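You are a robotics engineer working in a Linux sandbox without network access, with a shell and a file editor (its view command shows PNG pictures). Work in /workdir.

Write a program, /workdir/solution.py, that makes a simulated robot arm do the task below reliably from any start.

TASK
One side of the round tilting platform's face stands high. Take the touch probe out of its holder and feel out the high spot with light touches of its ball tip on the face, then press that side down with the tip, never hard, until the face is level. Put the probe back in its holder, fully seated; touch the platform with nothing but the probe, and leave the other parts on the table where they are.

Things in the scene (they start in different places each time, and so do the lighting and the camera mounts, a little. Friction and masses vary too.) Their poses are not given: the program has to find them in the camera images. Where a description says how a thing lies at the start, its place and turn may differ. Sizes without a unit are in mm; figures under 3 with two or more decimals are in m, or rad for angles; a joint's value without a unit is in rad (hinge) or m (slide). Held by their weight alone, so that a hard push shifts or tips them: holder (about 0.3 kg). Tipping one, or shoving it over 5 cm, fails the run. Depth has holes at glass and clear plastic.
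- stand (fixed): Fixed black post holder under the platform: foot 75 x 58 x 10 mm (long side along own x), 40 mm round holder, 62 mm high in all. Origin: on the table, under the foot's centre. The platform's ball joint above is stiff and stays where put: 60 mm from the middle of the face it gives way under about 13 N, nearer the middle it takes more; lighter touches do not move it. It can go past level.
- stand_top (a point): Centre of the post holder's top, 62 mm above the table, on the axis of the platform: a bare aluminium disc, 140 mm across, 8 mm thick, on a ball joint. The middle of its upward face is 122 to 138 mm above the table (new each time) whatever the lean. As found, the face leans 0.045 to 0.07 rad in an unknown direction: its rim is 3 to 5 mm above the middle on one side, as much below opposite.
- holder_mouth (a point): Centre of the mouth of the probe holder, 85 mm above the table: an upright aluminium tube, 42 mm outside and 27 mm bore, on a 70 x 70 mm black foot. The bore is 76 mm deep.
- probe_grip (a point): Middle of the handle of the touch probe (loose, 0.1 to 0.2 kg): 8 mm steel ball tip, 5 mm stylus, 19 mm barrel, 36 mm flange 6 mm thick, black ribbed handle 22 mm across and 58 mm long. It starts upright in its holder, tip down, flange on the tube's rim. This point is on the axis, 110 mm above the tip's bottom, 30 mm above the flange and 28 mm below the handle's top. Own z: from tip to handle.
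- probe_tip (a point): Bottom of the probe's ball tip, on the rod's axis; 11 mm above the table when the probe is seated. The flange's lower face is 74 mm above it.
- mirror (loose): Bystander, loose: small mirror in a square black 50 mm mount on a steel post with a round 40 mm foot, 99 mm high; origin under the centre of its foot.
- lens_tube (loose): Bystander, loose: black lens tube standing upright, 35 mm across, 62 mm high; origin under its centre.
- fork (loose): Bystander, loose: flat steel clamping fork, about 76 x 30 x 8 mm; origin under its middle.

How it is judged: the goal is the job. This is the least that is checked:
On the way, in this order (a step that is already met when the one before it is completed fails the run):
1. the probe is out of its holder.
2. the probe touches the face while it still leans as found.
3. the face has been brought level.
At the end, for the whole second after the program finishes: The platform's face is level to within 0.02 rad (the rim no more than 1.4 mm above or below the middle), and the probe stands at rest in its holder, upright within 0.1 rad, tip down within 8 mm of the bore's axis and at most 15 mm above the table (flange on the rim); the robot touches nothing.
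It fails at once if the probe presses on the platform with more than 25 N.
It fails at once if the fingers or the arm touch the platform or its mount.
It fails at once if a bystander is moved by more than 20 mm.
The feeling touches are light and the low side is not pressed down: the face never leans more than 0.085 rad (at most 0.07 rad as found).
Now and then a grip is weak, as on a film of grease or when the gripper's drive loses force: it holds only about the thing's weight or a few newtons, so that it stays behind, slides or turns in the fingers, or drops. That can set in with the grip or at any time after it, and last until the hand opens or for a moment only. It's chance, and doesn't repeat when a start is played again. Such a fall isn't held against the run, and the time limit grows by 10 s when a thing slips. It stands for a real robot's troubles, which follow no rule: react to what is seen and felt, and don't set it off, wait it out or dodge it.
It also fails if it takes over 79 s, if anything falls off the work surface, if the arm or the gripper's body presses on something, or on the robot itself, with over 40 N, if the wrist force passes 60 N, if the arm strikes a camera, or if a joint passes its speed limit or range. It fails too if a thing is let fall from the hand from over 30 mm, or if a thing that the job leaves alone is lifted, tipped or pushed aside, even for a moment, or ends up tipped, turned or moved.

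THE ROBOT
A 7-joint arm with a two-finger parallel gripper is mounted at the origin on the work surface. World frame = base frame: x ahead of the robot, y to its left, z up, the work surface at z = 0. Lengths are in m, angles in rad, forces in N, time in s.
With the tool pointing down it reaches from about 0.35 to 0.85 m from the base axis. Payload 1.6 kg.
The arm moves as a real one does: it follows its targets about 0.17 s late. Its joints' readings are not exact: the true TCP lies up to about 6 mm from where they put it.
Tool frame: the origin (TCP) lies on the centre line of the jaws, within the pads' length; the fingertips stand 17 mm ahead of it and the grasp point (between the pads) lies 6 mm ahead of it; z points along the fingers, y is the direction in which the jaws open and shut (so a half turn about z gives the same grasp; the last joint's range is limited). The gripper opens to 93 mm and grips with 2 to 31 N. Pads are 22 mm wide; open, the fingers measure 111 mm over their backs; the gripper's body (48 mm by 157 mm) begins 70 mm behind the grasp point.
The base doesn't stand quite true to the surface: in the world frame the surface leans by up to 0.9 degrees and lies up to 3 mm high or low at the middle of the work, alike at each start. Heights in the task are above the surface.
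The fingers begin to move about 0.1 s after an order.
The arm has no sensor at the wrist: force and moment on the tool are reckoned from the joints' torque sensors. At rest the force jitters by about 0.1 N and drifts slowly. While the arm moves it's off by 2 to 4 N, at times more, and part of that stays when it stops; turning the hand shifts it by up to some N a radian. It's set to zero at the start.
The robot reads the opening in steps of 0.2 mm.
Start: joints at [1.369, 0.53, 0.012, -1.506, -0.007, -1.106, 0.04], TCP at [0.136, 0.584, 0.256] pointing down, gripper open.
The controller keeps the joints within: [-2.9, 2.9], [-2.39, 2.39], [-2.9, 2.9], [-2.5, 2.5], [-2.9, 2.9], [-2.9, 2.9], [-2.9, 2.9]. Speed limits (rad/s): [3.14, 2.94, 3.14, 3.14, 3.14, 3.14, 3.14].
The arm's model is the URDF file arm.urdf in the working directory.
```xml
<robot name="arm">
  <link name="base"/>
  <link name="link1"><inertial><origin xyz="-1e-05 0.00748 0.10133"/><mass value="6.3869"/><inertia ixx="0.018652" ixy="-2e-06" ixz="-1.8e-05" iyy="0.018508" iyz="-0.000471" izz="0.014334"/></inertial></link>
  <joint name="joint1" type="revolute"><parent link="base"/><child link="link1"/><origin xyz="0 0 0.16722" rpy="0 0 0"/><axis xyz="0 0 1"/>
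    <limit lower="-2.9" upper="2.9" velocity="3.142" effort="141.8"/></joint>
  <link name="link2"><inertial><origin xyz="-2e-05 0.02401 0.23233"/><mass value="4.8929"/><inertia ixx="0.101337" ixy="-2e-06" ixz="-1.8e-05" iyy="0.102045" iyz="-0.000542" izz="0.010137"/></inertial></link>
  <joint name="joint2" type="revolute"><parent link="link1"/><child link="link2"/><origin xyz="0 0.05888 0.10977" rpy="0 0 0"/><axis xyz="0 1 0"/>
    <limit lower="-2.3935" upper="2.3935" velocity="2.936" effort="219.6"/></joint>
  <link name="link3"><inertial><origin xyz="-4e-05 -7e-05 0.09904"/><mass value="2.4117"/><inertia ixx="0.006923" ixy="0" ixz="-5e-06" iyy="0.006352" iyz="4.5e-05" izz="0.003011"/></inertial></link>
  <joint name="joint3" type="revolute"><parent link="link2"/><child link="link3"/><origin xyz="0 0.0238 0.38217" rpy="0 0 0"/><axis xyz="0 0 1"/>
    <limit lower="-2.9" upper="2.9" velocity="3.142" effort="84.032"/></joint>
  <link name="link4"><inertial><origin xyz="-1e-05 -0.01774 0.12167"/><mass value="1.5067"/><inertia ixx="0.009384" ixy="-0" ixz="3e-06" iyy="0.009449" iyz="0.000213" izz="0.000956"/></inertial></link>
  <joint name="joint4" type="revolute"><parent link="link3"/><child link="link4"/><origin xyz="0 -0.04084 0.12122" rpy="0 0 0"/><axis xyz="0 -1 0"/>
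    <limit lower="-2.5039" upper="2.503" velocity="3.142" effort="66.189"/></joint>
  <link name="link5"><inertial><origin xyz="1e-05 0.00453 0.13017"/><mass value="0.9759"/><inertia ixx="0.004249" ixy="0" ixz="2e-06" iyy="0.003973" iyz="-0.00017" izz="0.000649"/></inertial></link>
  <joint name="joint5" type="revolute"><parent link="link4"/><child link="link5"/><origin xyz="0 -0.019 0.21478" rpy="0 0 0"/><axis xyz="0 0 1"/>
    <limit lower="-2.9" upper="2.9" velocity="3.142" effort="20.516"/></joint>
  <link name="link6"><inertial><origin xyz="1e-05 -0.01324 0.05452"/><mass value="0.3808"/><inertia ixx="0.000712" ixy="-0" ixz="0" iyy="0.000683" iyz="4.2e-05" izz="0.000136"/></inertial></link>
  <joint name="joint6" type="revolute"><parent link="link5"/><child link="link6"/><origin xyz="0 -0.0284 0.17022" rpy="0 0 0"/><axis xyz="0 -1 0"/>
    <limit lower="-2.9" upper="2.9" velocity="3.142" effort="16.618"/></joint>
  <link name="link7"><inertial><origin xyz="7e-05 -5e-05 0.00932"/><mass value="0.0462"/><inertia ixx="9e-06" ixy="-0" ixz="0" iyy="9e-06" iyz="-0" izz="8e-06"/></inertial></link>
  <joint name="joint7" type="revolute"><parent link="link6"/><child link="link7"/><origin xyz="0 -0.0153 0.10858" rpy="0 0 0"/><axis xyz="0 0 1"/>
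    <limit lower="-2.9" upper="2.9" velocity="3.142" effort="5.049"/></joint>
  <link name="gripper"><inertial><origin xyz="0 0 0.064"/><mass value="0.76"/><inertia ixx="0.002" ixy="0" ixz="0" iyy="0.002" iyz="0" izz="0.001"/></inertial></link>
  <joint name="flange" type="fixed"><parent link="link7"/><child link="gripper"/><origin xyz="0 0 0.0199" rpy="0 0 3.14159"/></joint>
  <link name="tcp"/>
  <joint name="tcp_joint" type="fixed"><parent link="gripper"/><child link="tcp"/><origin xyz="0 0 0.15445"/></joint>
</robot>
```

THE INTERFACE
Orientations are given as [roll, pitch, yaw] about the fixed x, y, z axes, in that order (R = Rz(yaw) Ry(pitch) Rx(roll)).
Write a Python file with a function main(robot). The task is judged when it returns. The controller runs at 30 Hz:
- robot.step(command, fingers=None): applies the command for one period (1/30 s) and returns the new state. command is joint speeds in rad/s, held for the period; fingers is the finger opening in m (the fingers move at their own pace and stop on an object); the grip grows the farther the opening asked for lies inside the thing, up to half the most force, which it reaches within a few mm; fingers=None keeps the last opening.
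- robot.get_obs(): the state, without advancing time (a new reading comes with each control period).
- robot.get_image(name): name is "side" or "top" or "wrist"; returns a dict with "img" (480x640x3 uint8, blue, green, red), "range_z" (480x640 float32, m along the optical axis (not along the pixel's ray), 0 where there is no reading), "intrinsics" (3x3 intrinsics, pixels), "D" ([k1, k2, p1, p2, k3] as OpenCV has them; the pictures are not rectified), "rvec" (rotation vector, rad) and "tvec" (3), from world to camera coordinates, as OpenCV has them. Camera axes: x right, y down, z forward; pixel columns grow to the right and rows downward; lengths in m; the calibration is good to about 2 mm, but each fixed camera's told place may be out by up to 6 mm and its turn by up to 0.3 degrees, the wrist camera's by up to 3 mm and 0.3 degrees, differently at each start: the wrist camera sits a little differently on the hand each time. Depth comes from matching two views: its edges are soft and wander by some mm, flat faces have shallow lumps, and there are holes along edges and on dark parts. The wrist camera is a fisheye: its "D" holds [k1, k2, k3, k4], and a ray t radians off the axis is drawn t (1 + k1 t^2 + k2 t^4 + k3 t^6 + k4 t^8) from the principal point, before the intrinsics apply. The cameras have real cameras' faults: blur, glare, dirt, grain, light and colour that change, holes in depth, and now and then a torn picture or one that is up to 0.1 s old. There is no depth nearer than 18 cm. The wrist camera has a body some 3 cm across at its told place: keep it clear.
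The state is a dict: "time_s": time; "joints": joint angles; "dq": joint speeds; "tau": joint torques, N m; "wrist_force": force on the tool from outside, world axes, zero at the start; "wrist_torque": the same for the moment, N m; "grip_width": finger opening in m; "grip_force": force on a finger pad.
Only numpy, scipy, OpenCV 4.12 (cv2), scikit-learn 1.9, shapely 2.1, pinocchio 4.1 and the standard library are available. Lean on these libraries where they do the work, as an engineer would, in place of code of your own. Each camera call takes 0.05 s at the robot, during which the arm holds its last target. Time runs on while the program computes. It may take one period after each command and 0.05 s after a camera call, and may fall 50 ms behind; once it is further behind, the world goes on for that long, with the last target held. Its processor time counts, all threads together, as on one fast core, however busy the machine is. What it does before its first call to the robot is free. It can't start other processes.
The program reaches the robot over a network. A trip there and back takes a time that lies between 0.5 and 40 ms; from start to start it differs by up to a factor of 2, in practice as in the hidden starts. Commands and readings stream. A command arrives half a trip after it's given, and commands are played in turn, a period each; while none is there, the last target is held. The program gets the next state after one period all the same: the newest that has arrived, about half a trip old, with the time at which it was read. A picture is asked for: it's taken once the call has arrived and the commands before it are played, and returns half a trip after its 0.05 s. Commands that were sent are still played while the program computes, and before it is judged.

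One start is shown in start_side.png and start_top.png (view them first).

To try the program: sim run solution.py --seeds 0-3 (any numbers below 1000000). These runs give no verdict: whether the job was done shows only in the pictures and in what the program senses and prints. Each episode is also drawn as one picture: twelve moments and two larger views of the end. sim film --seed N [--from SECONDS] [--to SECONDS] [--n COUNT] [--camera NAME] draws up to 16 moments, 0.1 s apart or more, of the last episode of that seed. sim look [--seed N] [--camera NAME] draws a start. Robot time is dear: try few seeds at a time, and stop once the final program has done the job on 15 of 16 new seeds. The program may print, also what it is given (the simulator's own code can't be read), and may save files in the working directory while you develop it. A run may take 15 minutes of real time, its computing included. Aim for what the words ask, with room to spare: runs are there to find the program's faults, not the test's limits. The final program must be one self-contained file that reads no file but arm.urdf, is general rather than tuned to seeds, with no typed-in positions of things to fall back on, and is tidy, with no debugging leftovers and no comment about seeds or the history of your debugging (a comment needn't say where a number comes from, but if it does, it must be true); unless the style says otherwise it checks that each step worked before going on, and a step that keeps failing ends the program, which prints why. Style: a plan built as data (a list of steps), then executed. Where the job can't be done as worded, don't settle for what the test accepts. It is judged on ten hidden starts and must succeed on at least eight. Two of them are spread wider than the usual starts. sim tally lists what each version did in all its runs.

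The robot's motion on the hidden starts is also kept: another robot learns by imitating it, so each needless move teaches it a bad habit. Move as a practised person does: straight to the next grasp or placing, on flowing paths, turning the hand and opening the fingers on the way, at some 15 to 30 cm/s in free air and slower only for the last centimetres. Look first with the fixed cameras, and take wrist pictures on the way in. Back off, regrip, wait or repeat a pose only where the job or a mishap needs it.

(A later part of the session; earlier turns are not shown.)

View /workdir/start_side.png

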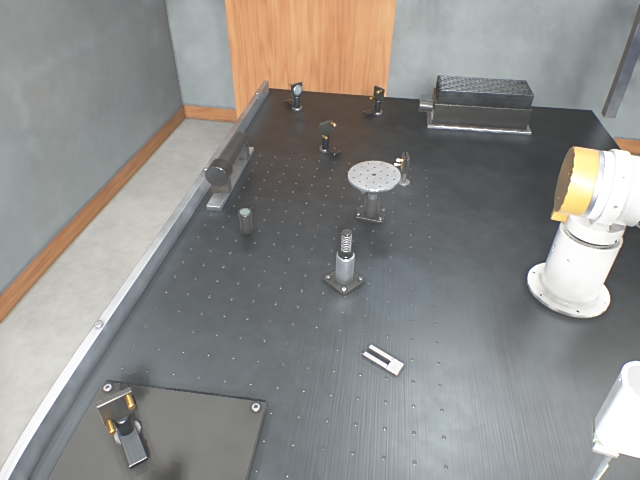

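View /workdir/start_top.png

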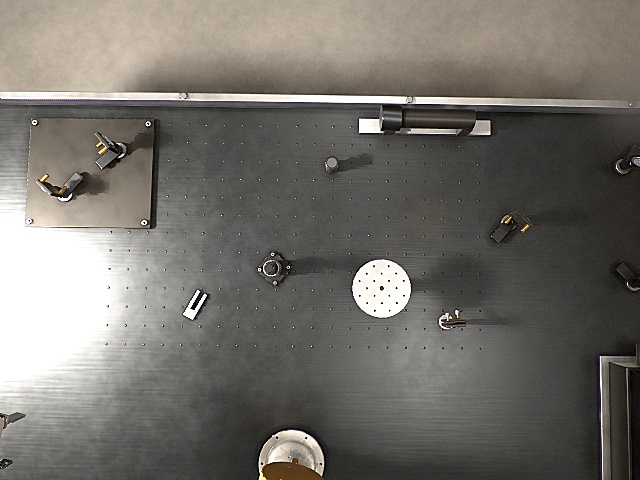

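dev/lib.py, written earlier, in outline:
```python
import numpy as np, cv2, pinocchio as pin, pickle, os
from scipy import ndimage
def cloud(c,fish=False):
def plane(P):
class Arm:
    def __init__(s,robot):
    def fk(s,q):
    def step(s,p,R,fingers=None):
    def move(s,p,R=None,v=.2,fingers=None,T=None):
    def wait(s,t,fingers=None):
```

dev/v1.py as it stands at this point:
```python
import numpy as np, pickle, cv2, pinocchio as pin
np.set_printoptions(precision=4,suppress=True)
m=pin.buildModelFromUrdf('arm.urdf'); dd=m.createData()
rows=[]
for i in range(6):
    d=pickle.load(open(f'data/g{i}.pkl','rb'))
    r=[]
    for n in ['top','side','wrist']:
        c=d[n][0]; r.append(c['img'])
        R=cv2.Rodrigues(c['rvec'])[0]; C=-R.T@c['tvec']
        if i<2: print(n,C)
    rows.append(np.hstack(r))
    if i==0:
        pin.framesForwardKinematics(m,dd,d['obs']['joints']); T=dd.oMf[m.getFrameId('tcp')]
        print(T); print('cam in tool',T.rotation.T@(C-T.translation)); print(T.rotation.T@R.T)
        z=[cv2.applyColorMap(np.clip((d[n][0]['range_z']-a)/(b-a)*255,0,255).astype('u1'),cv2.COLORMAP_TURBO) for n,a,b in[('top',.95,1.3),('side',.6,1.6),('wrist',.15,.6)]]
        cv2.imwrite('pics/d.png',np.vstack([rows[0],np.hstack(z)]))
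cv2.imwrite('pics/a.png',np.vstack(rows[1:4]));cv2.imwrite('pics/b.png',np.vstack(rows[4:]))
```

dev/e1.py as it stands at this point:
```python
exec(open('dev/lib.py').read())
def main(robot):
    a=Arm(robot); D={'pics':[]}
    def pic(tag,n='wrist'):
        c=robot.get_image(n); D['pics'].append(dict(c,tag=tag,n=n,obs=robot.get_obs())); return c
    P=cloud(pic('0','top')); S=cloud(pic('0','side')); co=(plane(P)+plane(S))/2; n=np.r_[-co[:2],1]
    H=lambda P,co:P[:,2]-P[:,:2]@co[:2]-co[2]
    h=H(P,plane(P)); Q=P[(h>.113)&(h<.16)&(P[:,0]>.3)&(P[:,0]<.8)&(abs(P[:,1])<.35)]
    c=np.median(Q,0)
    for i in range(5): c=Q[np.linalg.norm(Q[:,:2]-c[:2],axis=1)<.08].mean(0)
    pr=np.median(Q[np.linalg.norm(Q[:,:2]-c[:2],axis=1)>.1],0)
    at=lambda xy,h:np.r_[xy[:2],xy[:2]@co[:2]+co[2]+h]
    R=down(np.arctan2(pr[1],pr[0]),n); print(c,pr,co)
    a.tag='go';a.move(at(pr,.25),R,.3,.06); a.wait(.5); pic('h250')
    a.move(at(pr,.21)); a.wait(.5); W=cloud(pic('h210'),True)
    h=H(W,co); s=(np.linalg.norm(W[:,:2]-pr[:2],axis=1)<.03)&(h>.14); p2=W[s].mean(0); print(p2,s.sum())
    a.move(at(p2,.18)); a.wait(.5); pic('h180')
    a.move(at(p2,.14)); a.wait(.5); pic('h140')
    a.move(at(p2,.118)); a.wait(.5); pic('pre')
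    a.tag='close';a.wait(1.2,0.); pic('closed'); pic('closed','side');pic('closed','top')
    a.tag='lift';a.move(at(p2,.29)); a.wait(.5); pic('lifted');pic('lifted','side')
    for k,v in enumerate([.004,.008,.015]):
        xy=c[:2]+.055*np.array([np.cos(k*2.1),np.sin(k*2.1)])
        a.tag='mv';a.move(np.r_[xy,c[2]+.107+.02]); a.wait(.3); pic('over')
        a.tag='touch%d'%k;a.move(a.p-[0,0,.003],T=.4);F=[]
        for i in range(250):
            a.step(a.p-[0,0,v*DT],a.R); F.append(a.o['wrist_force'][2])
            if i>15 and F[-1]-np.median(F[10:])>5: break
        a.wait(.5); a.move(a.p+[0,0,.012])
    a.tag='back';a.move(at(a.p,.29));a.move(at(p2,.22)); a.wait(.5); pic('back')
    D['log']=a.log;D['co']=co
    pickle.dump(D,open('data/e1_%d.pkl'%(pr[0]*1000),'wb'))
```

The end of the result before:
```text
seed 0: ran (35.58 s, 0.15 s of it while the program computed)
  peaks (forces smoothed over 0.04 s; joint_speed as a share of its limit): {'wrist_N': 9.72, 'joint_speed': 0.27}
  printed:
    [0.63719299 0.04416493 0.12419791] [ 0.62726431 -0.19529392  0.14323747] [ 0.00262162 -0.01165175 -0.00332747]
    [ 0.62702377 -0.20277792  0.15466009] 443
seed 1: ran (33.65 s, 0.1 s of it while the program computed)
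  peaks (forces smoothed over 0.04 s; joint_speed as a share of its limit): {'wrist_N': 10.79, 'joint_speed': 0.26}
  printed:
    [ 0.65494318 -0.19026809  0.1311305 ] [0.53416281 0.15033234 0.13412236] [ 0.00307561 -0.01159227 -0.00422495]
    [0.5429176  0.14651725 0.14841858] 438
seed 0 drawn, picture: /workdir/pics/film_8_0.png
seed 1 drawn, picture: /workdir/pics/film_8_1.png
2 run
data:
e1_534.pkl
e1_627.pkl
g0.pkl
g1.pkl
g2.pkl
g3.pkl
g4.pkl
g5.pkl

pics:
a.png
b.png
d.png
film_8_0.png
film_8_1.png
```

```bash
cd /workdir; cat > dev/plot.py <<'E'
import numpy as np, cv2
def plot(series,w=1800,h=220,t=None):
    out=[]
    for name,Y in series:
        Y=np.array(Y,float); Y=Y.reshape(len(Y),-1); im=np.full((h,w,3),255,'u1'); lo,hi=Y.min(),Y.max()+1e-9
        tt=np.arange(len(Y))/30 if t is None else np.array(t)
        X=(tt-tt[0])/(tt[-1]-tt[0])*(w-70)+60
        for s in range(int(np.ceil(tt[0])),int(tt[-1])+1):
            x=int((s-tt[0])/(tt[-1]-tt[0])*(w-70)+60); cv2.line(im,(x,0),(x,h),(230,230,230)); cv2.putText(im,str(s),(x,h-2),0,.35,(0,0,0))
        for v in np.linspace(lo,hi,5):
            y=int(h-15-(v-lo)/(hi-lo)*(h-30)); cv2.line(im,(60,y),(w,y),(230,230,230)); cv2.putText(im,'%.4g'%v,(0,y),0,.4,(0,0,0))
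        for k in range(Y.shape[1]):
            cv2.polylines(im,[np.c_[X,h-15-(Y[:,k]-lo)/(hi-lo)*(h-30)].astype('i4')],False,[(0,0,255),(0,160,0),(255,0,0),(0,0,0),(200,0,200),(0,180,200),(200,200,0)][k])
        cv2.putText(im,name,(70,14),0,.5,(0,0,0)); out.append(im)
    return np.vstack(out)
E
cat > dev/v3.py <<'E'
import pickle,sys; sys.path.insert(0,'dev')
from plot import *
D=pickle.load(open('data/e1_534.pkl','rb')); L=D['log']; g=lambda k:np.array([l[k] for l in L])
cv2.imwrite('pics/a.png',plot([('F',g('wrist_force')),('Fz',g('wrist_force')[:,2]),('M',g('wrist_torque')),('z',np.c_[g('p')[:,2],g('x')[:,2]]),('err',np.clip(g('x')-g('p'),-.003,.003)),('gf',g('grip_force')),('gw',g('grip_width'))],t=g('time_s')))
w=[p['img'] for p in D['pics'] if p['n']=='wrist']; print([p['tag'] for p in D['pics'] if p['n']=='wrist'])
w=[cv2.resize(i[130:370,160:480],None,fx=1.5,fy=1.5) for i in w]; w+=[w[0]*0]*(12-len(w))
cv2.imwrite('pics/b.png',np.vstack([np.hstack(w[i:i+4]) for i in(0,4,8)]))
E
python3 dev/v3.py
```

View /workdir/pics/a.png

View /workdir/pics/b.png

View /workdir/pics/film_8_1.png

```text
['h250', 'h210', 'h180', 'h140', 'pre', 'closed', 'lifted', 'over', 'over', 'over', 'back']
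```

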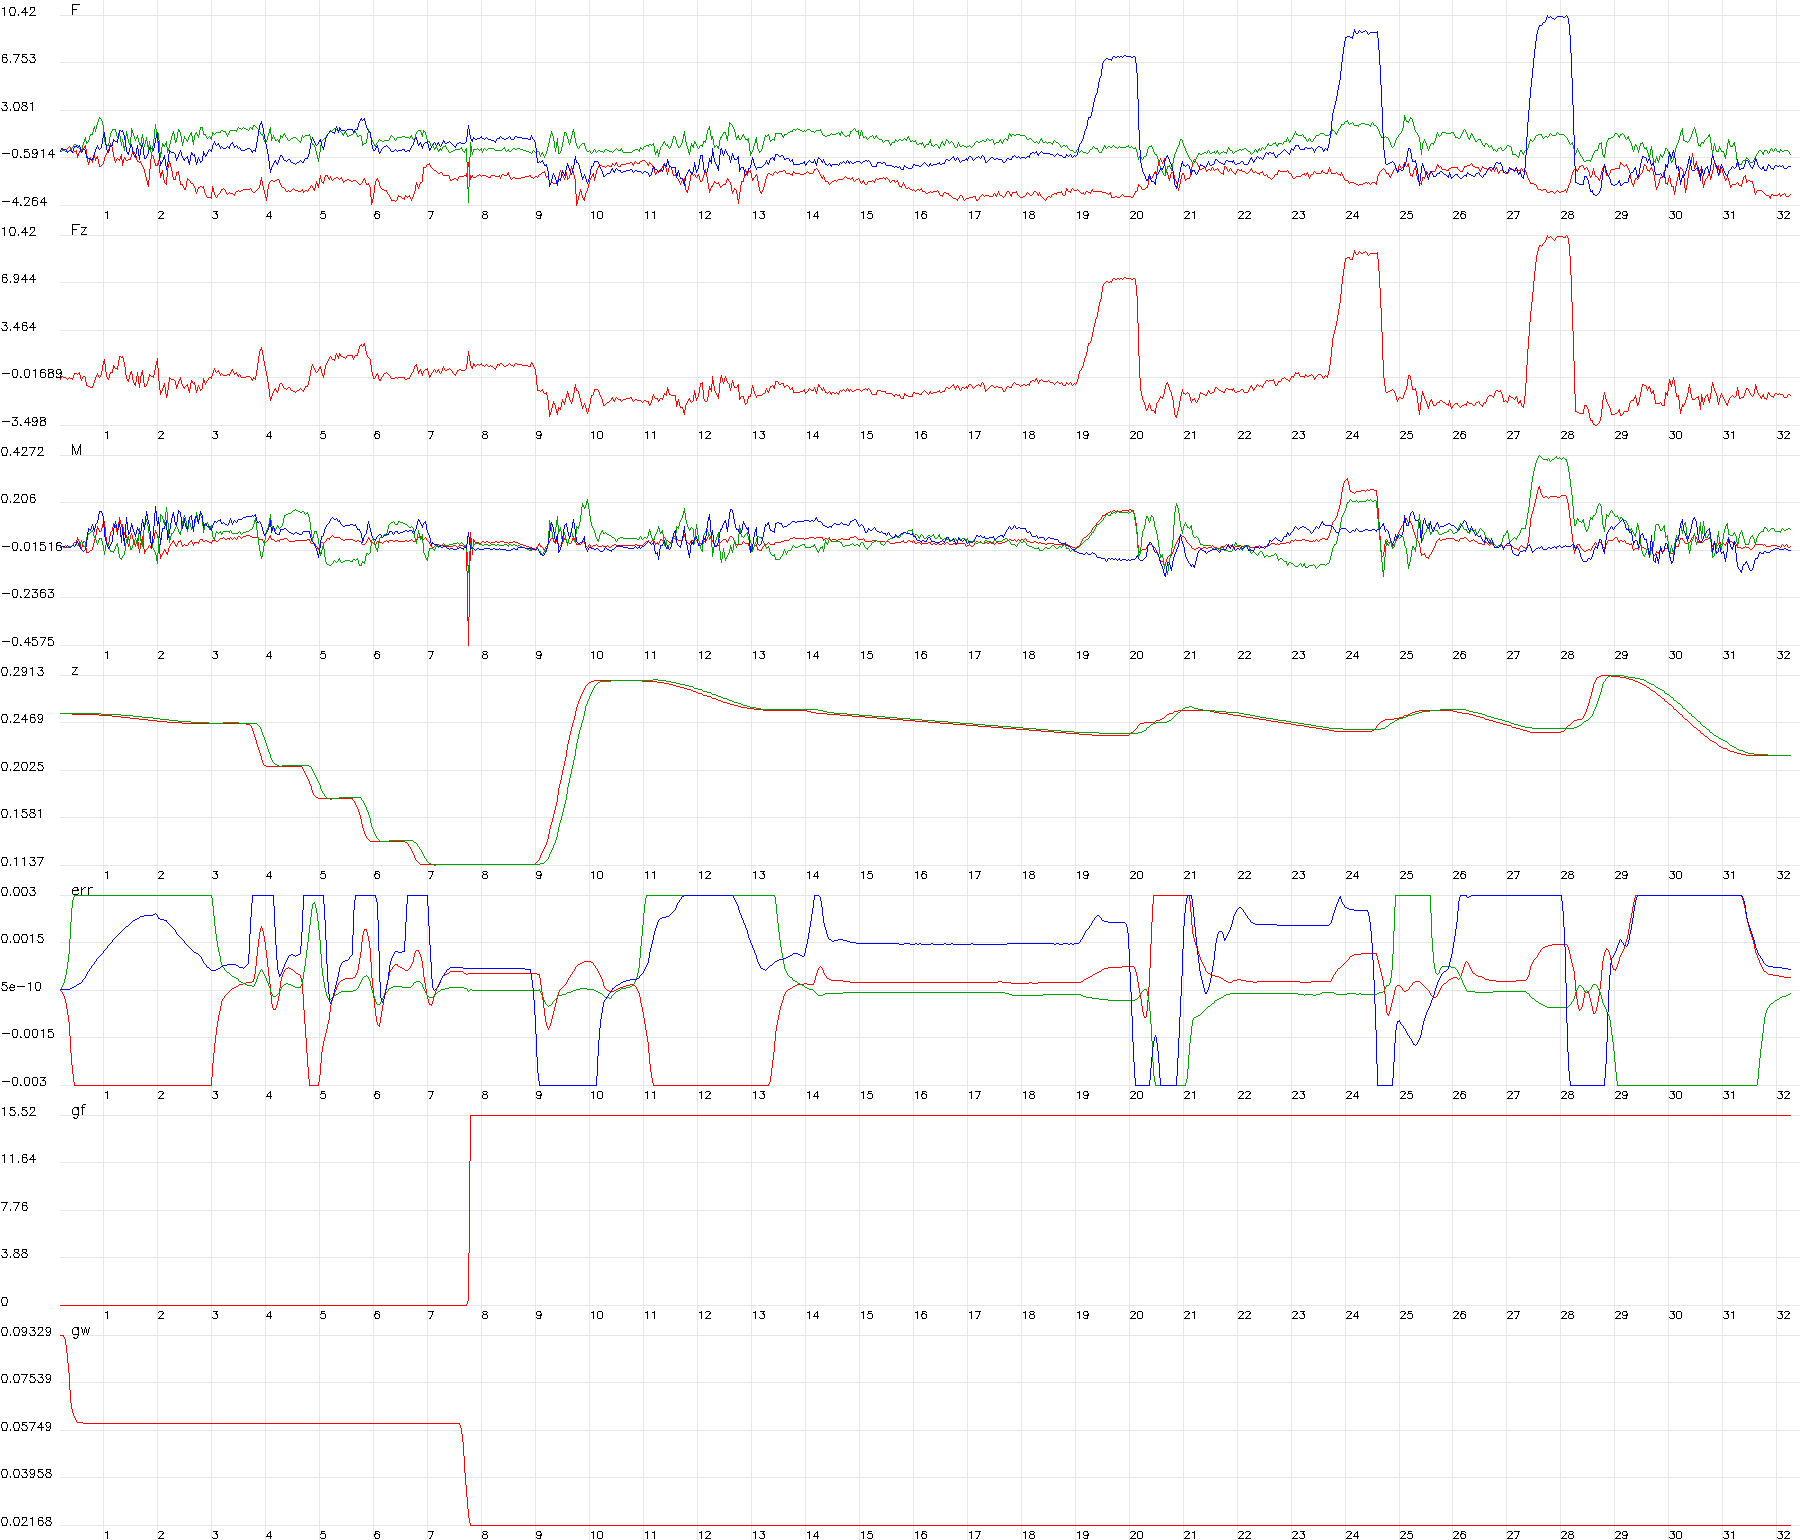

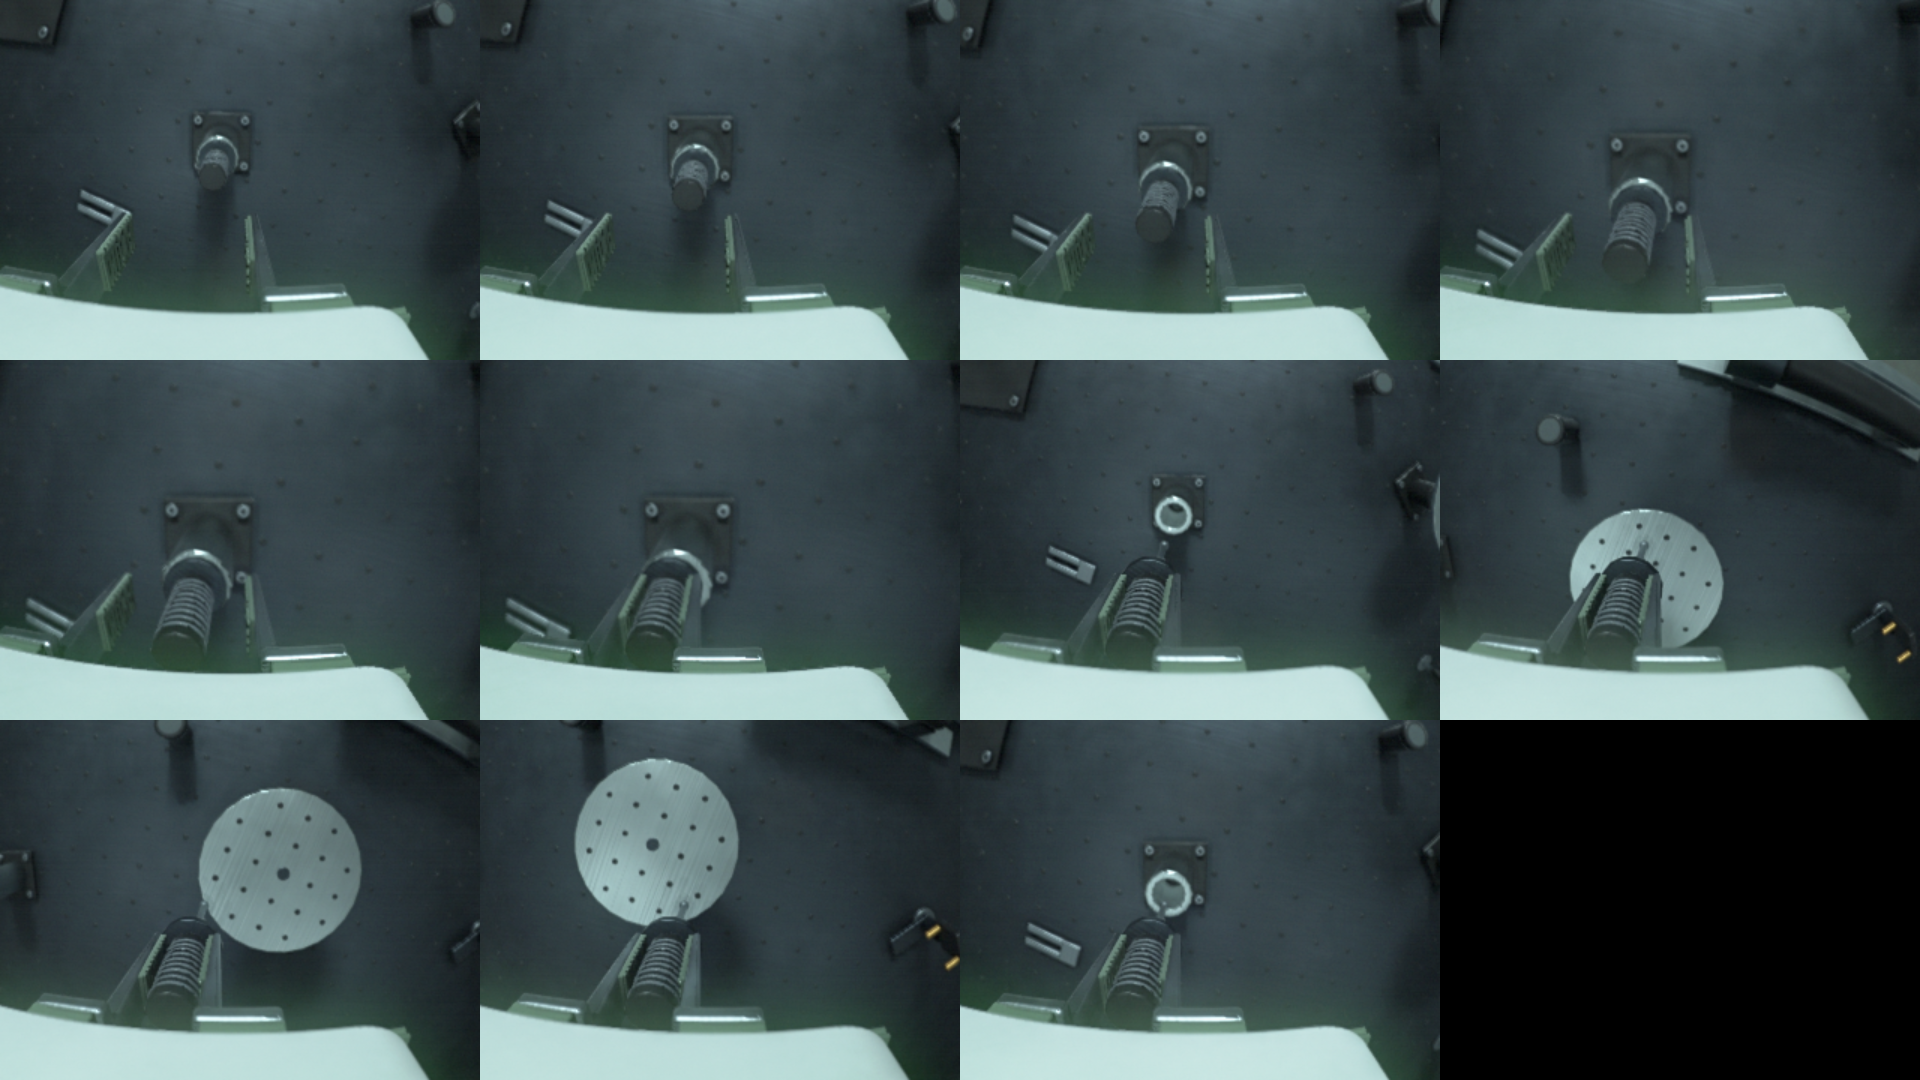

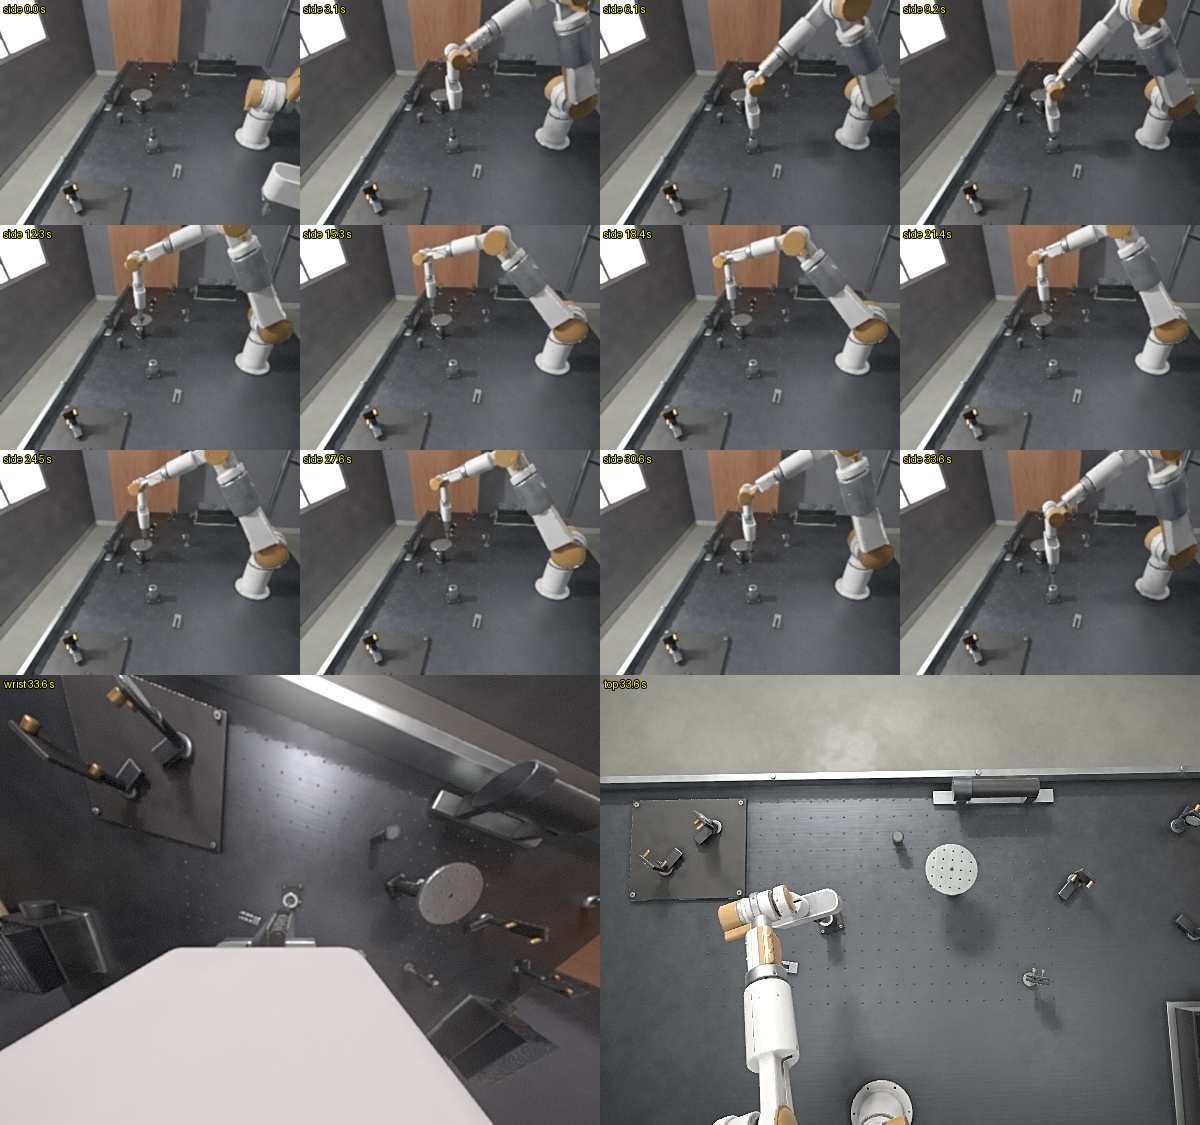

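```bash
cd /workdir; cat > dev/v4.py <<'E'
import pickle,sys; sys.path.insert(0,'dev')
from lib import *
np.set_printoptions(precision=4,suppress=True,linewidth=170)
ims=[]
for f in ['534','627']:
  D=pickle.load(open(f'data/e1_{f}.pkl','rb')); L=D['log']; co=D['co']
  for k in (0,2):
    l=[x for x in L if x['tag']=='touch%d'%k]; F=np.array([x['wrist_force'][2] for x in l]); i=np.argmax(F>np.median(F[10:30])+3)
    print(f,k)
    if f=='534':
      for x in l[i-10:i+14]: print('%.3f'%x['time_s'],'cmd %.2f'%(x['p'][2]*1e3),(x['x']*1e3).round(2),x['wrist_force'].round(2),x['wrist_torque'].round(2))
  for p in D['pics']:
    if p['n']!='wrist':continue
    W=cloud(p,True); c2=plane(W); h=W[:,2]-W[:,:2]@c2[:2]-c2[2]
    x0=[x for x in L if x['tag']=='close'][0]['x']
    s=(np.linalg.norm(W[:,:2]-x0[:2],axis=1)<.03)&(h>.14)
    Q=W[(h>.11)&(h<.145)&(np.linalg.norm(W[:,:2]-x0[:2],axis=1)>.06)&(abs(W[:,1])<.33)&(W[:,0]<.8)&(W[:,0]>.3)]
    st=''
    if len(Q)>500:
      c=np.median(Q,0); Q2=Q[np.linalg.norm(Q[:,:2]-c[:2],axis=1)<.058]; st=str(c)+str(np.linalg.lstsq(np.c_[Q2[:,:2]-c[:2],np.ones(len(Q2))],Q2[:,2],rcond=None)[0])
    print(p['tag'],c2[:2],(c2[:2]@x0[:2]+c2[2]).round(4),s.sum(),W[s].mean(0) if s.any() else '',np.median(h[s]).round(4) if s.any() else '',st)
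    if p['tag'] in('h250','h210','lifted','back') or (p['tag']=='over' and len(ims)%5==3):
      z=p['range_z'][150:350,220:420]; ims.append(np.vstack([cv2.resize(p['img'][150:350,220:420],None,fx=1.9,fy=1.9),cv2.resize(cv2.applyColorMap(np.clip((z-.15)/.3*255,0,255).astype('u1'),cv2.COLORMAP_TURBO),None,fx=1.9,fy=1.9,interpolation=0)]))
cv2.imwrite('pics/a.png',np.vstack([np.hstack(ims[:5]),np.hstack(ims[5:10])]))
E
python3 dev/v4.py
```

View /workdir/pics/a.png

```text
534 0
18.917 cmd 236.73 [ 710.17 -190.4   238.19] [-3.3  -0.06 -0.37] [ 0.   -0.02 -0.  ]
18.950 cmd 236.60 [ 710.17 -190.4   238.05] [-3.01 -0.04 -0.62] [-0.   -0.01 -0.01]
18.983 cmd 236.46 [ 710.17 -190.41  237.92] [-3.14 -0.17 -0.46] [-0.   -0.02 -0.01]
19.017 cmd 236.33 [ 710.17 -190.41  237.78] [-3.16 -0.22 -0.53] [-0.01 -0.01 -0.02]
19.050 cmd 236.20 [ 710.18 -190.4   237.66] [-3.04  0.03 -0.33] [ 0.   -0.   -0.03]
19.083 cmd 236.06 [ 710.19 -190.42  237.56] [-3.23 -0.22  0.44] [-0.    0.   -0.03]
19.117 cmd 235.93 [ 710.22 -190.44  237.51] [-3.39 -0.08  0.57] [ 0.02  0.01 -0.03]
19.150 cmd 235.80 [ 710.25 -190.47  237.48] [-3.28 -0.2   0.86] [ 0.04  0.02 -0.04]
19.183 cmd 235.66 [ 710.29 -190.49  237.45] [-3.46 -0.23  1.35] [ 0.04  0.02 -0.03]
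19.217 cmd 235.53 [ 710.32 -190.51  237.4 ] [-3.24 -0.28  1.63] [ 0.05  0.03 -0.03]
19.250 cmd 235.40 [ 710.35 -190.51  237.35] [-3.29 -0.24  2.49] [ 0.06  0.04 -0.04]
19.283 cmd 235.26 [ 710.37 -190.52  237.3 ] [-3.36  0.03  2.51] [ 0.07  0.05 -0.04]
19.317 cmd 235.13 [ 710.4  -190.52  237.25] [-3.07  0.09  3.08] [ 0.08  0.06 -0.03]
19.350 cmd 235.00 [ 710.43 -190.53  237.2 ] [-3.21  0.25  3.52] [ 0.09  0.07 -0.03]
19.383 cmd 234.86 [ 710.46 -190.54  237.15] [-3.23  0.12  4.14] [ 0.1   0.09 -0.04]
19.417 cmd 234.73 [ 710.5  -190.55  237.09] [-3.2   0.11  4.53] [ 0.12  0.11 -0.05]
19.450 cmd 234.73 [ 710.53 -190.56  237.04] [-3.24 -0.2   5.41] [ 0.12  0.11 -0.05]
19.483 cmd 234.73 [ 710.56 -190.56  236.98] [-3.2  -0.19  5.81] [ 0.13  0.12 -0.05]
19.517 cmd 234.73 [ 710.59 -190.57  236.93] [-3.32 -0.03  6.61] [ 0.14  0.12 -0.05]
19.550 cmd 234.73 [ 710.61 -190.58  236.89] [-3.33  0.3   6.87] [ 0.15  0.14 -0.06]
19.583 cmd 234.73 [ 710.63 -190.58  236.88] [-3.34  0.12  7.04] [ 0.16  0.15 -0.07]
19.617 cmd 234.73 [ 710.64 -190.59  236.88] [-3.48  0.22  6.98] [ 0.16  0.15 -0.05]
19.650 cmd 234.73 [ 710.65 -190.59  236.88] [-3.31  0.21  7.  ] [ 0.16  0.15 -0.06]
19.683 cmd 234.73 [ 710.66 -190.59  236.87] [-3.65  0.15  6.94] [ 0.16  0.15 -0.06]
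534 2
27.042 cmd 243.63 [ 628.26 -238.26  246.86] [-1.57  0.23 -1.35] [0.01 0.03 0.02]
27.075 cmd 243.13 [ 628.26 -238.26  246.35] [-1.43  0.2  -1.5 ] [ 0.    0.03 -0.01]
27.108 cmd 242.63 [ 628.26 -238.26  245.86] [-1.55 -0.33 -1.48] [-0.    0.03 -0.03]
27.142 cmd 242.13 [ 628.26 -238.26  245.35] [-1.62 -0.34 -1.65] [-0.01  0.04 -0.03]
27.175 cmd 241.63 [ 628.26 -238.26  244.86] [-1.56 -0.44 -1.39] [-0.01  0.03 -0.04]
27.208 cmd 241.13 [ 628.26 -238.26  244.35] [-1.63 -0.6  -1.92] [-0.02  0.05 -0.04]
27.242 cmd 240.63 [ 628.27 -238.26  243.85] [-1.63 -0.08 -1.69] [ 0.    0.07 -0.02]
27.275 cmd 240.13 [ 628.27 -238.26  243.35] [-1.41 -0.07 -2.1 ] [ 0.01  0.09 -0.02]
27.308 cmd 239.63 [ 628.27 -238.26  242.85] [-1.71 -0.35 -2.21] [-0.    0.08 -0.02]
27.342 cmd 239.13 [ 628.27 -238.26  242.35] [-1.6  -0.02 -1.13] [-0.01  0.08 -0.02]
27.375 cmd 238.63 [ 628.33 -238.3   242.  ] [-2.08  0.04  1.63] [ 0.    0.14 -0.  ]
27.408 cmd 238.13 [ 628.5  -238.36  241.83] [-2.34  0.55  3.47] [0.06 0.2  0.01]
27.442 cmd 237.63 [ 628.69 -238.42  241.74] [-2.57  0.82  4.51] [0.12 0.25 0.  ]
27.475 cmd 237.63 [ 628.84 -238.47  241.63] [-2.61  0.68  5.87] [ 0.16  0.32 -0.02]
27.508 cmd 237.63 [ 628.94 -238.51  241.47] [-2.71  0.77  7.47] [ 0.19  0.36 -0.02]
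27.542 cmd 237.63 [ 629.02 -238.56  241.35] [-2.76  1.08  8.76] [ 0.23  0.4  -0.01]
27.575 cmd 237.63 [ 629.1  -238.6   241.29] [-3.1   1.19  9.41] [ 0.27  0.42 -0.  ]
27.608 cmd 237.63 [ 629.17 -238.62  241.26] [-3.1   1.18  9.63] [ 0.28  0.43 -0.01]
27.642 cmd 237.63 [ 629.25 -238.66  241.25] [-3.11  1.15  9.6 ] [ 0.24  0.42 -0.  ]
27.675 cmd 237.63 [ 629.31 -238.7   241.24] [-3.09  0.85  9.81] [ 0.23  0.4  -0.01]
27.708 cmd 237.63 [ 629.35 -238.73  241.23] [-3.03  1.04  9.95] [ 0.23  0.4  -0.01]
27.742 cmd 237.63 [ 629.37 -238.74  241.22] [-3.28  0.94 10.42] [ 0.23  0.4  -0.01]
27.775 cmd 237.63 [ 629.38 -238.75  241.21] [-3.27  1.04 10.21] [ 0.23  0.41 -0.  ]
27.808 cmd 237.63 [ 629.39 -238.75  241.21] [-3.22  1.27 10.32] [ 0.23  0.4  -0.01]
h250 [ 0.0081 -0.0073] 0.0013 273 [0.5422 0.147  0.1492] 0.1485 
h210 [ 0.0083 -0.0077] 0.0012 408 [0.5425 0.1466 0.1491] 0.1486 
h180 [ 0.0085 -0.0079] 0.0012 21 [0.5463 0.1403 0.143 ] 0.1421 
h140 [ 0.0086 -0.0083] 0.0011 0   
pre [ 0.0087 -0.0085] 0.001 0   
closed [ 0.0085 -0.0084] 0.001 0   
lifted [ 0.0081 -0.0072] 0.0014 52 [0.5428 0.1467 0.2013] 0.198 
over [ 0.0102 -0.011 ] 0.0022 0   [ 0.6905 -0.2218  0.1362][-0.0616  0.0059  0.1361]
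over [ 0.0103 -0.0106] 0.0022 0   [ 0.6641 -0.1954  0.1374][-0.0541 -0.0022  0.1374]
over [ 0.0107 -0.0118] 0.0022 0   [ 0.6653 -0.2004  0.1378][-0.0534 -0.0034  0.1378]
back [ 0.0083 -0.0077] 0.0013 12 [0.5448 0.1471 0.1499] 0.1455 
627 0
627 2
h250 [ 0.0125 -0.0074] 0.008 275 [ 0.6266 -0.2016  0.1557] 0.1483 [0.6523 0.033  0.1288][ 0.0057 -0.0469  0.1287]
h210 [ 0.0121 -0.0078] 0.0079 398 [ 0.6264 -0.2024  0.1558] 0.1485 [0.6624 0.018  0.1292][ 0.0011 -0.0311  0.1292]
h180 [ 0.0124 -0.008 ] 0.0079 8 [ 0.6231 -0.2124  0.1495] 0.1415 [0.6575 0.0192 0.1291][ 0.0027 -0.0295  0.1289]
h140 [ 0.0123 -0.0082] 0.0077 0   
pre [ 0.0122 -0.0083] 0.0077 0   
closed [ 0.012  -0.0082] 0.0077 0   
lifted [ 0.0124 -0.0071] 0.0082 39 [ 0.6275 -0.2038  0.2089] 0.1989 [0.6437 0.0209 0.1295][ 0.008  -0.0385  0.1294]
over [ 0.0116 -0.0051] 0.0057 0   [0.6503 0.017  0.1278][ 0.0053 -0.0371  0.1279]
over [ 0.011  -0.0045] 0.0052 0   [0.6361 0.043  0.1261][ 0.0088 -0.0499  0.1261]
over [ 0.0115 -0.0053] 0.0062 0   [0.6451 0.034  0.1275][ 0.006  -0.0505  0.1275]
back [ 0.0124 -0.0077] 0.008 8 [ 0.6276 -0.2043  0.1543] 0.143 [0.6409 0.0274 0.1288][ 0.0057 -0.0364  0.1287]
```

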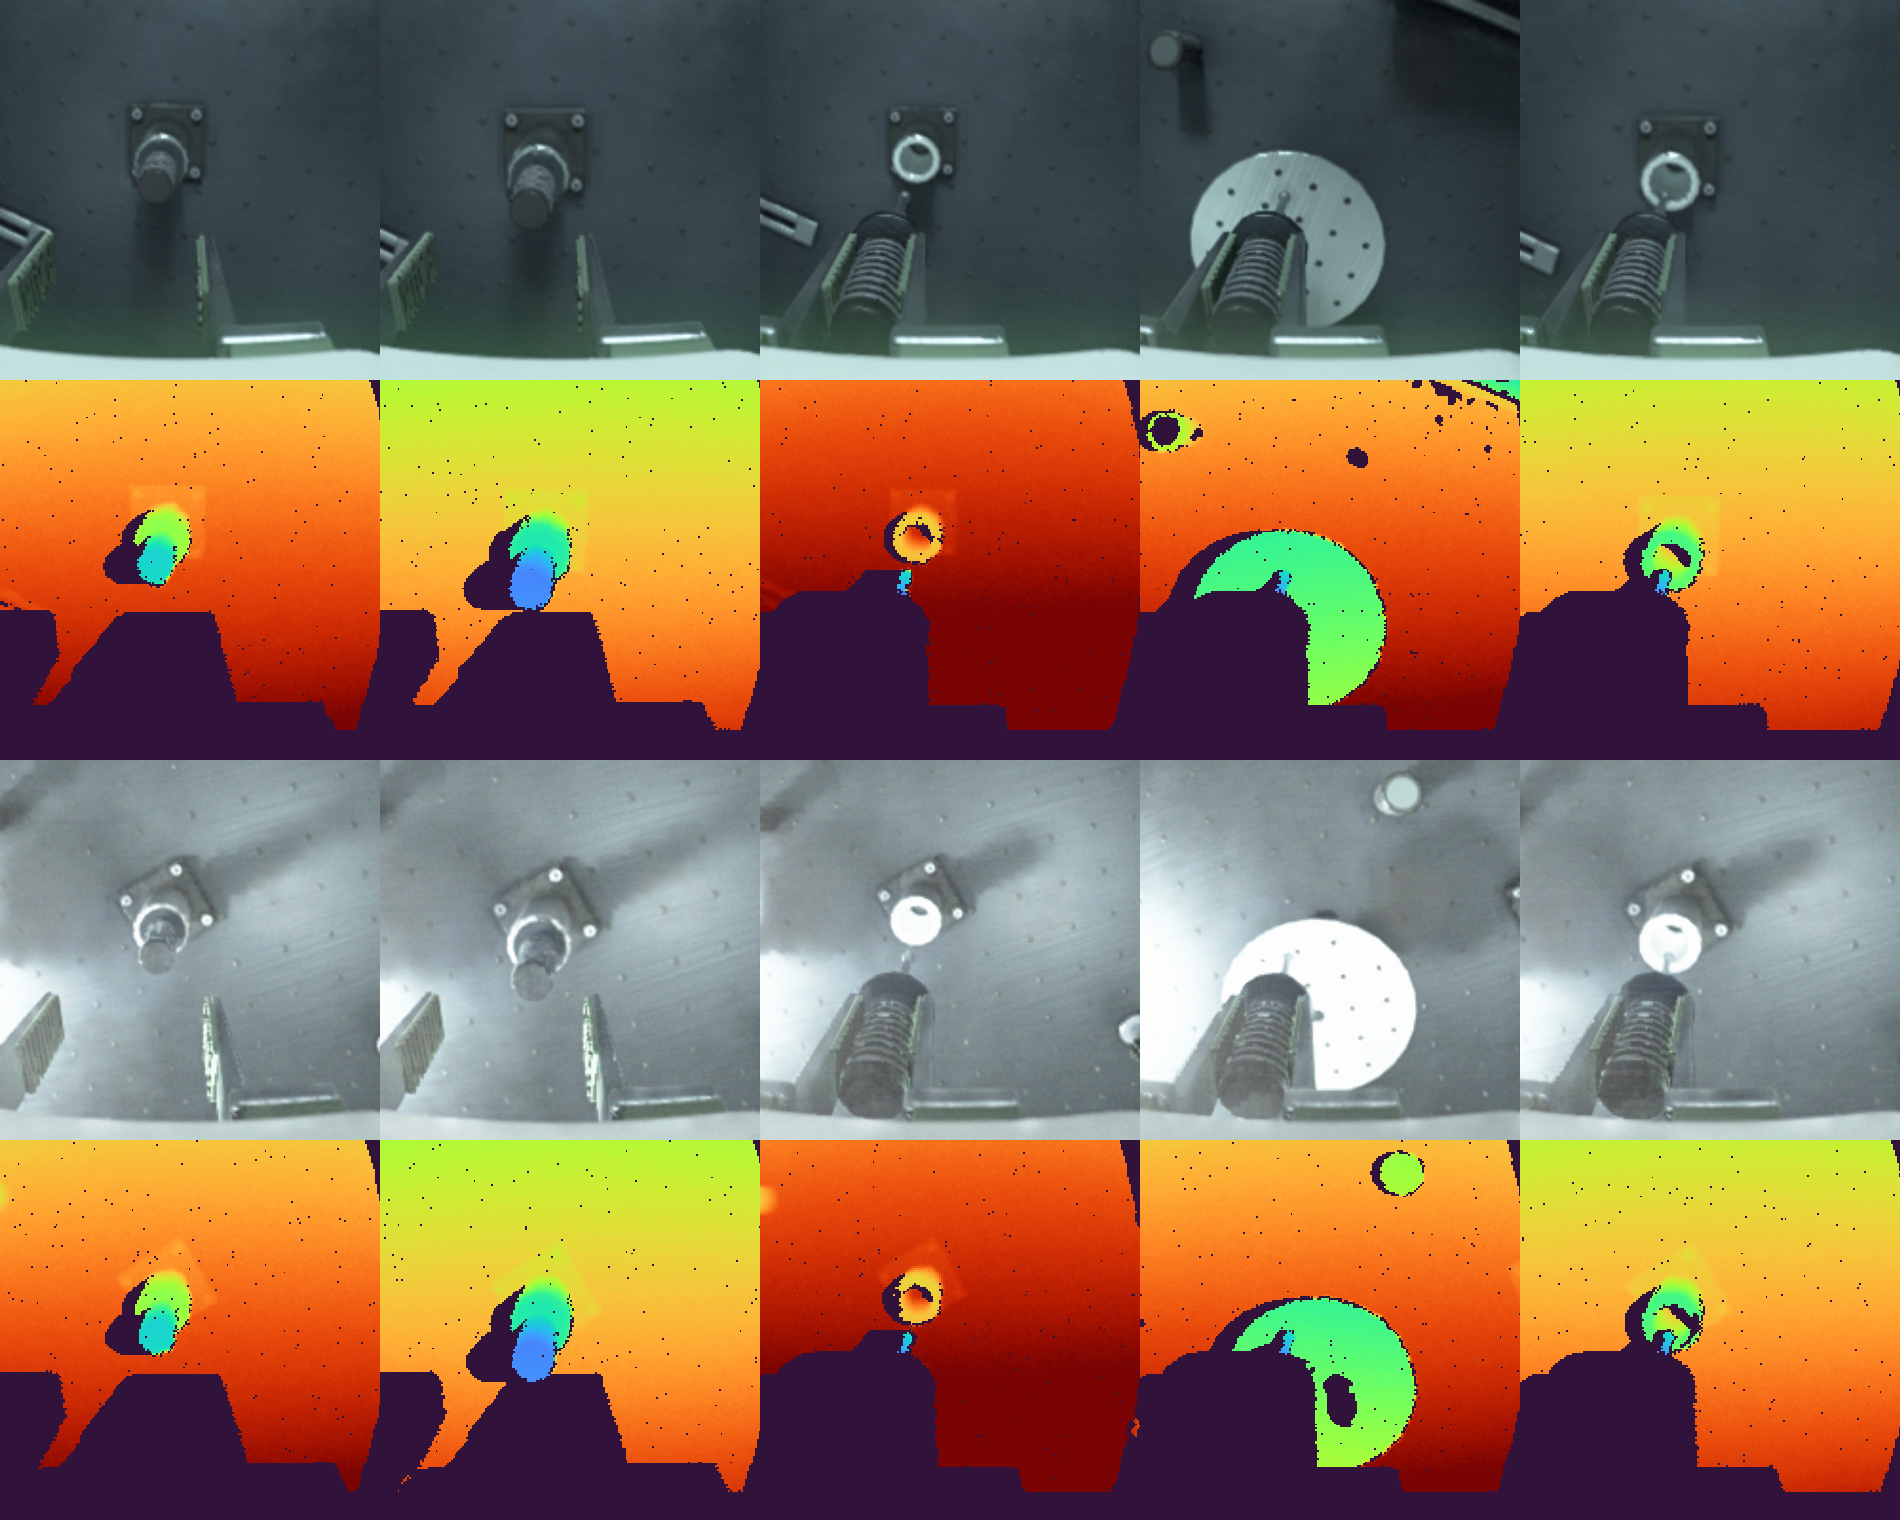

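```bash
cd /workdir; cat > dev/e2.py <<'E'
exec(open('dev/lib.py').read())
np.set_printoptions(precision=4,suppress=True)
def main(robot):
    a=Arm(robot); D={'pics':[]}
    def pic(tag,n='wrist'):
        c=robot.get_image(n); D['pics'].append(dict(c,tag=tag,n=n,obs=robot.get_obs())); return c
    P=cloud(pic('0','top')); S=cloud(pic('0','side')); co=(plane(P)+plane(S))/2; n=np.r_[-co[:2],1]
    H=lambda P,co:P[:,2]-P[:,:2]@co[:2]-co[2]
    h=H(P,plane(P)); Q=P[(h>.113)&(h<.16)&(P[:,0]>.3)&(P[:,0]<.8)&(abs(P[:,1])<.35)]
    c=np.median(Q,0)
    for i in range(5): c=Q[np.linalg.norm(Q[:,:2]-c[:2],axis=1)<.08].mean(0)
    pr=np.median(Q[np.linalg.norm(Q[:,:2]-c[:2],axis=1)>.1],0)
    at=lambda xy,h:np.r_[xy[:2],xy[:2]@co[:2]+co[2]+h]
    R=down(np.arctan2(pr[1]+c[1],pr[0]+c[0]),n)
    a.tag='go';a.move(at(pr,.225),R,.35,.034); a.wait(.3); W=cloud(pic('h'),True)
    h=H(W,plane(W)); s=(np.linalg.norm(W[:,:2]-pr[:2],axis=1)<.03)&(h>.145); p2=W[s].mean(0); print(p2,s.sum())
    def creep(v,th,N=200):
        F=[]
        for i in range(N):
            a.step(a.p-n*v*DT,a.R); F.append(a.o['wrist_force'][2])
            if i>12 and F[-1]-np.median(F[6:])>th: break
        return a.x.copy()
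    a.move(p2-n*(.041-.01)); a.tag='seat'; x=creep(.008,2.5,80); print('seat',x-(p2-.041*n)); a.move(x+n*.0005,T=.2)
    a.tag='close';a.wait(.6,0.); pic('closed'); g=a.p.copy()
    a.tag='lift';a.move(g+n*.17); a.wait(.2); pic('lifted')
    a.move(np.r_[c[:2]-R[:2,0]*.055,a.p[2]]); a.wait(.3); W=cloud(pic('over'),True); h=H(W,plane(W))
    Q=W[(h>.11)&(h<.146)&(np.linalg.norm(W[:,:2]-c[:2],axis=1)<.09)]; cc=cv2.minEnclosingCircle((Q[:,:2]*1000).astype('f4')); print(cc,c); c=np.r_[np.array(cc[0])/1000,np.median(Q[:,2])]
    def touch(xy,tag):
        a.tag='mv';a.move(np.r_[xy,c[2]+.097+.012]);a.wait(.1);pic('t'); a.tag=tag; x=creep(.007,2.5); a.move(a.p+[0,0,.01],T=.3); return x
    def feel(k):
        X=np.array([touch(c[:2]+.052*np.array([np.cos(t),np.sin(t)]),'touch%d%d'%(k,j)) for j,t in enumerate(np.arange(3)*2.094+3.14)])
        f=np.linalg.solve(np.c_[X[:,:2]-c[:2],np.ones(3)],X[:,2]); print('plane',f,f[:2]-co[:2]); return f
    f=feel(0); x=touch(c[:2],'mid'); print('mid',x[2]-f[2]-(x[:2]-c[:2])@f[:2])
    d=f[:2]-co[:2]; d/=np.linalg.norm(d); a.tag='mv'; a.move(np.r_[c[:2]+.058*d,a.p[2]+.005]); a.tag='press'; creep(.007,2.5)
    F0=a.o['wrist_force'][2]-3
    for i in range(200):
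        a.step(a.p-n*.003*DT,a.R); F=a.o['wrist_force'][2]-F0
        if F>20 or a.x[2]+.00007*F<f[2]+.058*d@co[:2]:break
    a.wait(.4)
    for i in range(45): a.step(a.p+n*.005*DT,a.R)
    a.move(a.p+n*.008,T=.3); feel(1)
    a.tag='back';a.move(at(a.p,.27));a.move(g+n*.12); a.wait(.3); pic('back'); a.tag='ins';a.move(g+n*.008,v=.06); creep(.008,3,60); print(a.x-g); a.wait(.4,.05); a.move(g+n*.1);pic('end')
    D['log']=a.log;D['co']=co
    pickle.dump(D,open('data/e2_%d.pkl'%(pr[0]*1000),'wb'))
E
sim run dev/e2.py --seeds 2-3; ls data
```

```text
seed 2: ran (49.32 s, 0.1 s of it while the program computed)
  peaks (forces smoothed over 0.04 s; joint_speed as a share of its limit): {'wrist_N': 15.26, 'joint_speed': 0.31}
  printed:
    [ 0.6506 -0.1843  0.1547] 294
    seat [ 0.0005 -0.0002 -0.0008]
    ((617.9535522460938, 73.48925018310547), 71.0127182006836) [0.6247 0.0766 0.126 ]
    plane [-0.028   0.0363  0.2233] [-0.0365  0.0491]
    mid 0.00030399154188583843
    plane [ 0.0194 -0.0258  0.2235] [ 0.0109 -0.013 ]
    [ 0.0004 -0.0002  0.0009]
seed 3: ran (47.73 s, 0.11 s of it while the program computed)
  peaks (forces smoothed over 0.04 s; joint_speed as a share of its limit): {'wrist_N': 17.17, 'joint_speed': 0.3}
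  printed:
    [0.4713 0.0614 0.1503] 295
    seat [ 0.0005  0.0001 -0.0019]
    ((426.42144775390625, -208.57489013671875), 72.74234771728516) [ 0.4257 -0.2085  0.1341]
    plane [-0.0428  0.0118  0.2315] [-0.0482  0.0298]
    mid 0.00011038140414856855
    plane [ 0.0175 -0.0193  0.2314] [ 0.0121 -0.0013]
    [0.0005 0.0001 0.0008]
seed 2 drawn, picture: /workdir/pics/film_10_2.png
seed 3 drawn, picture: /workdir/pics/film_10_3.png
2 run
e1_534.pkl
e1_627.pkl
e2_466.pkl
e2_650.pkl
g0.pkl
g1.pkl
g2.pkl
g3.pkl
g4.pkl
g5.pkl
```

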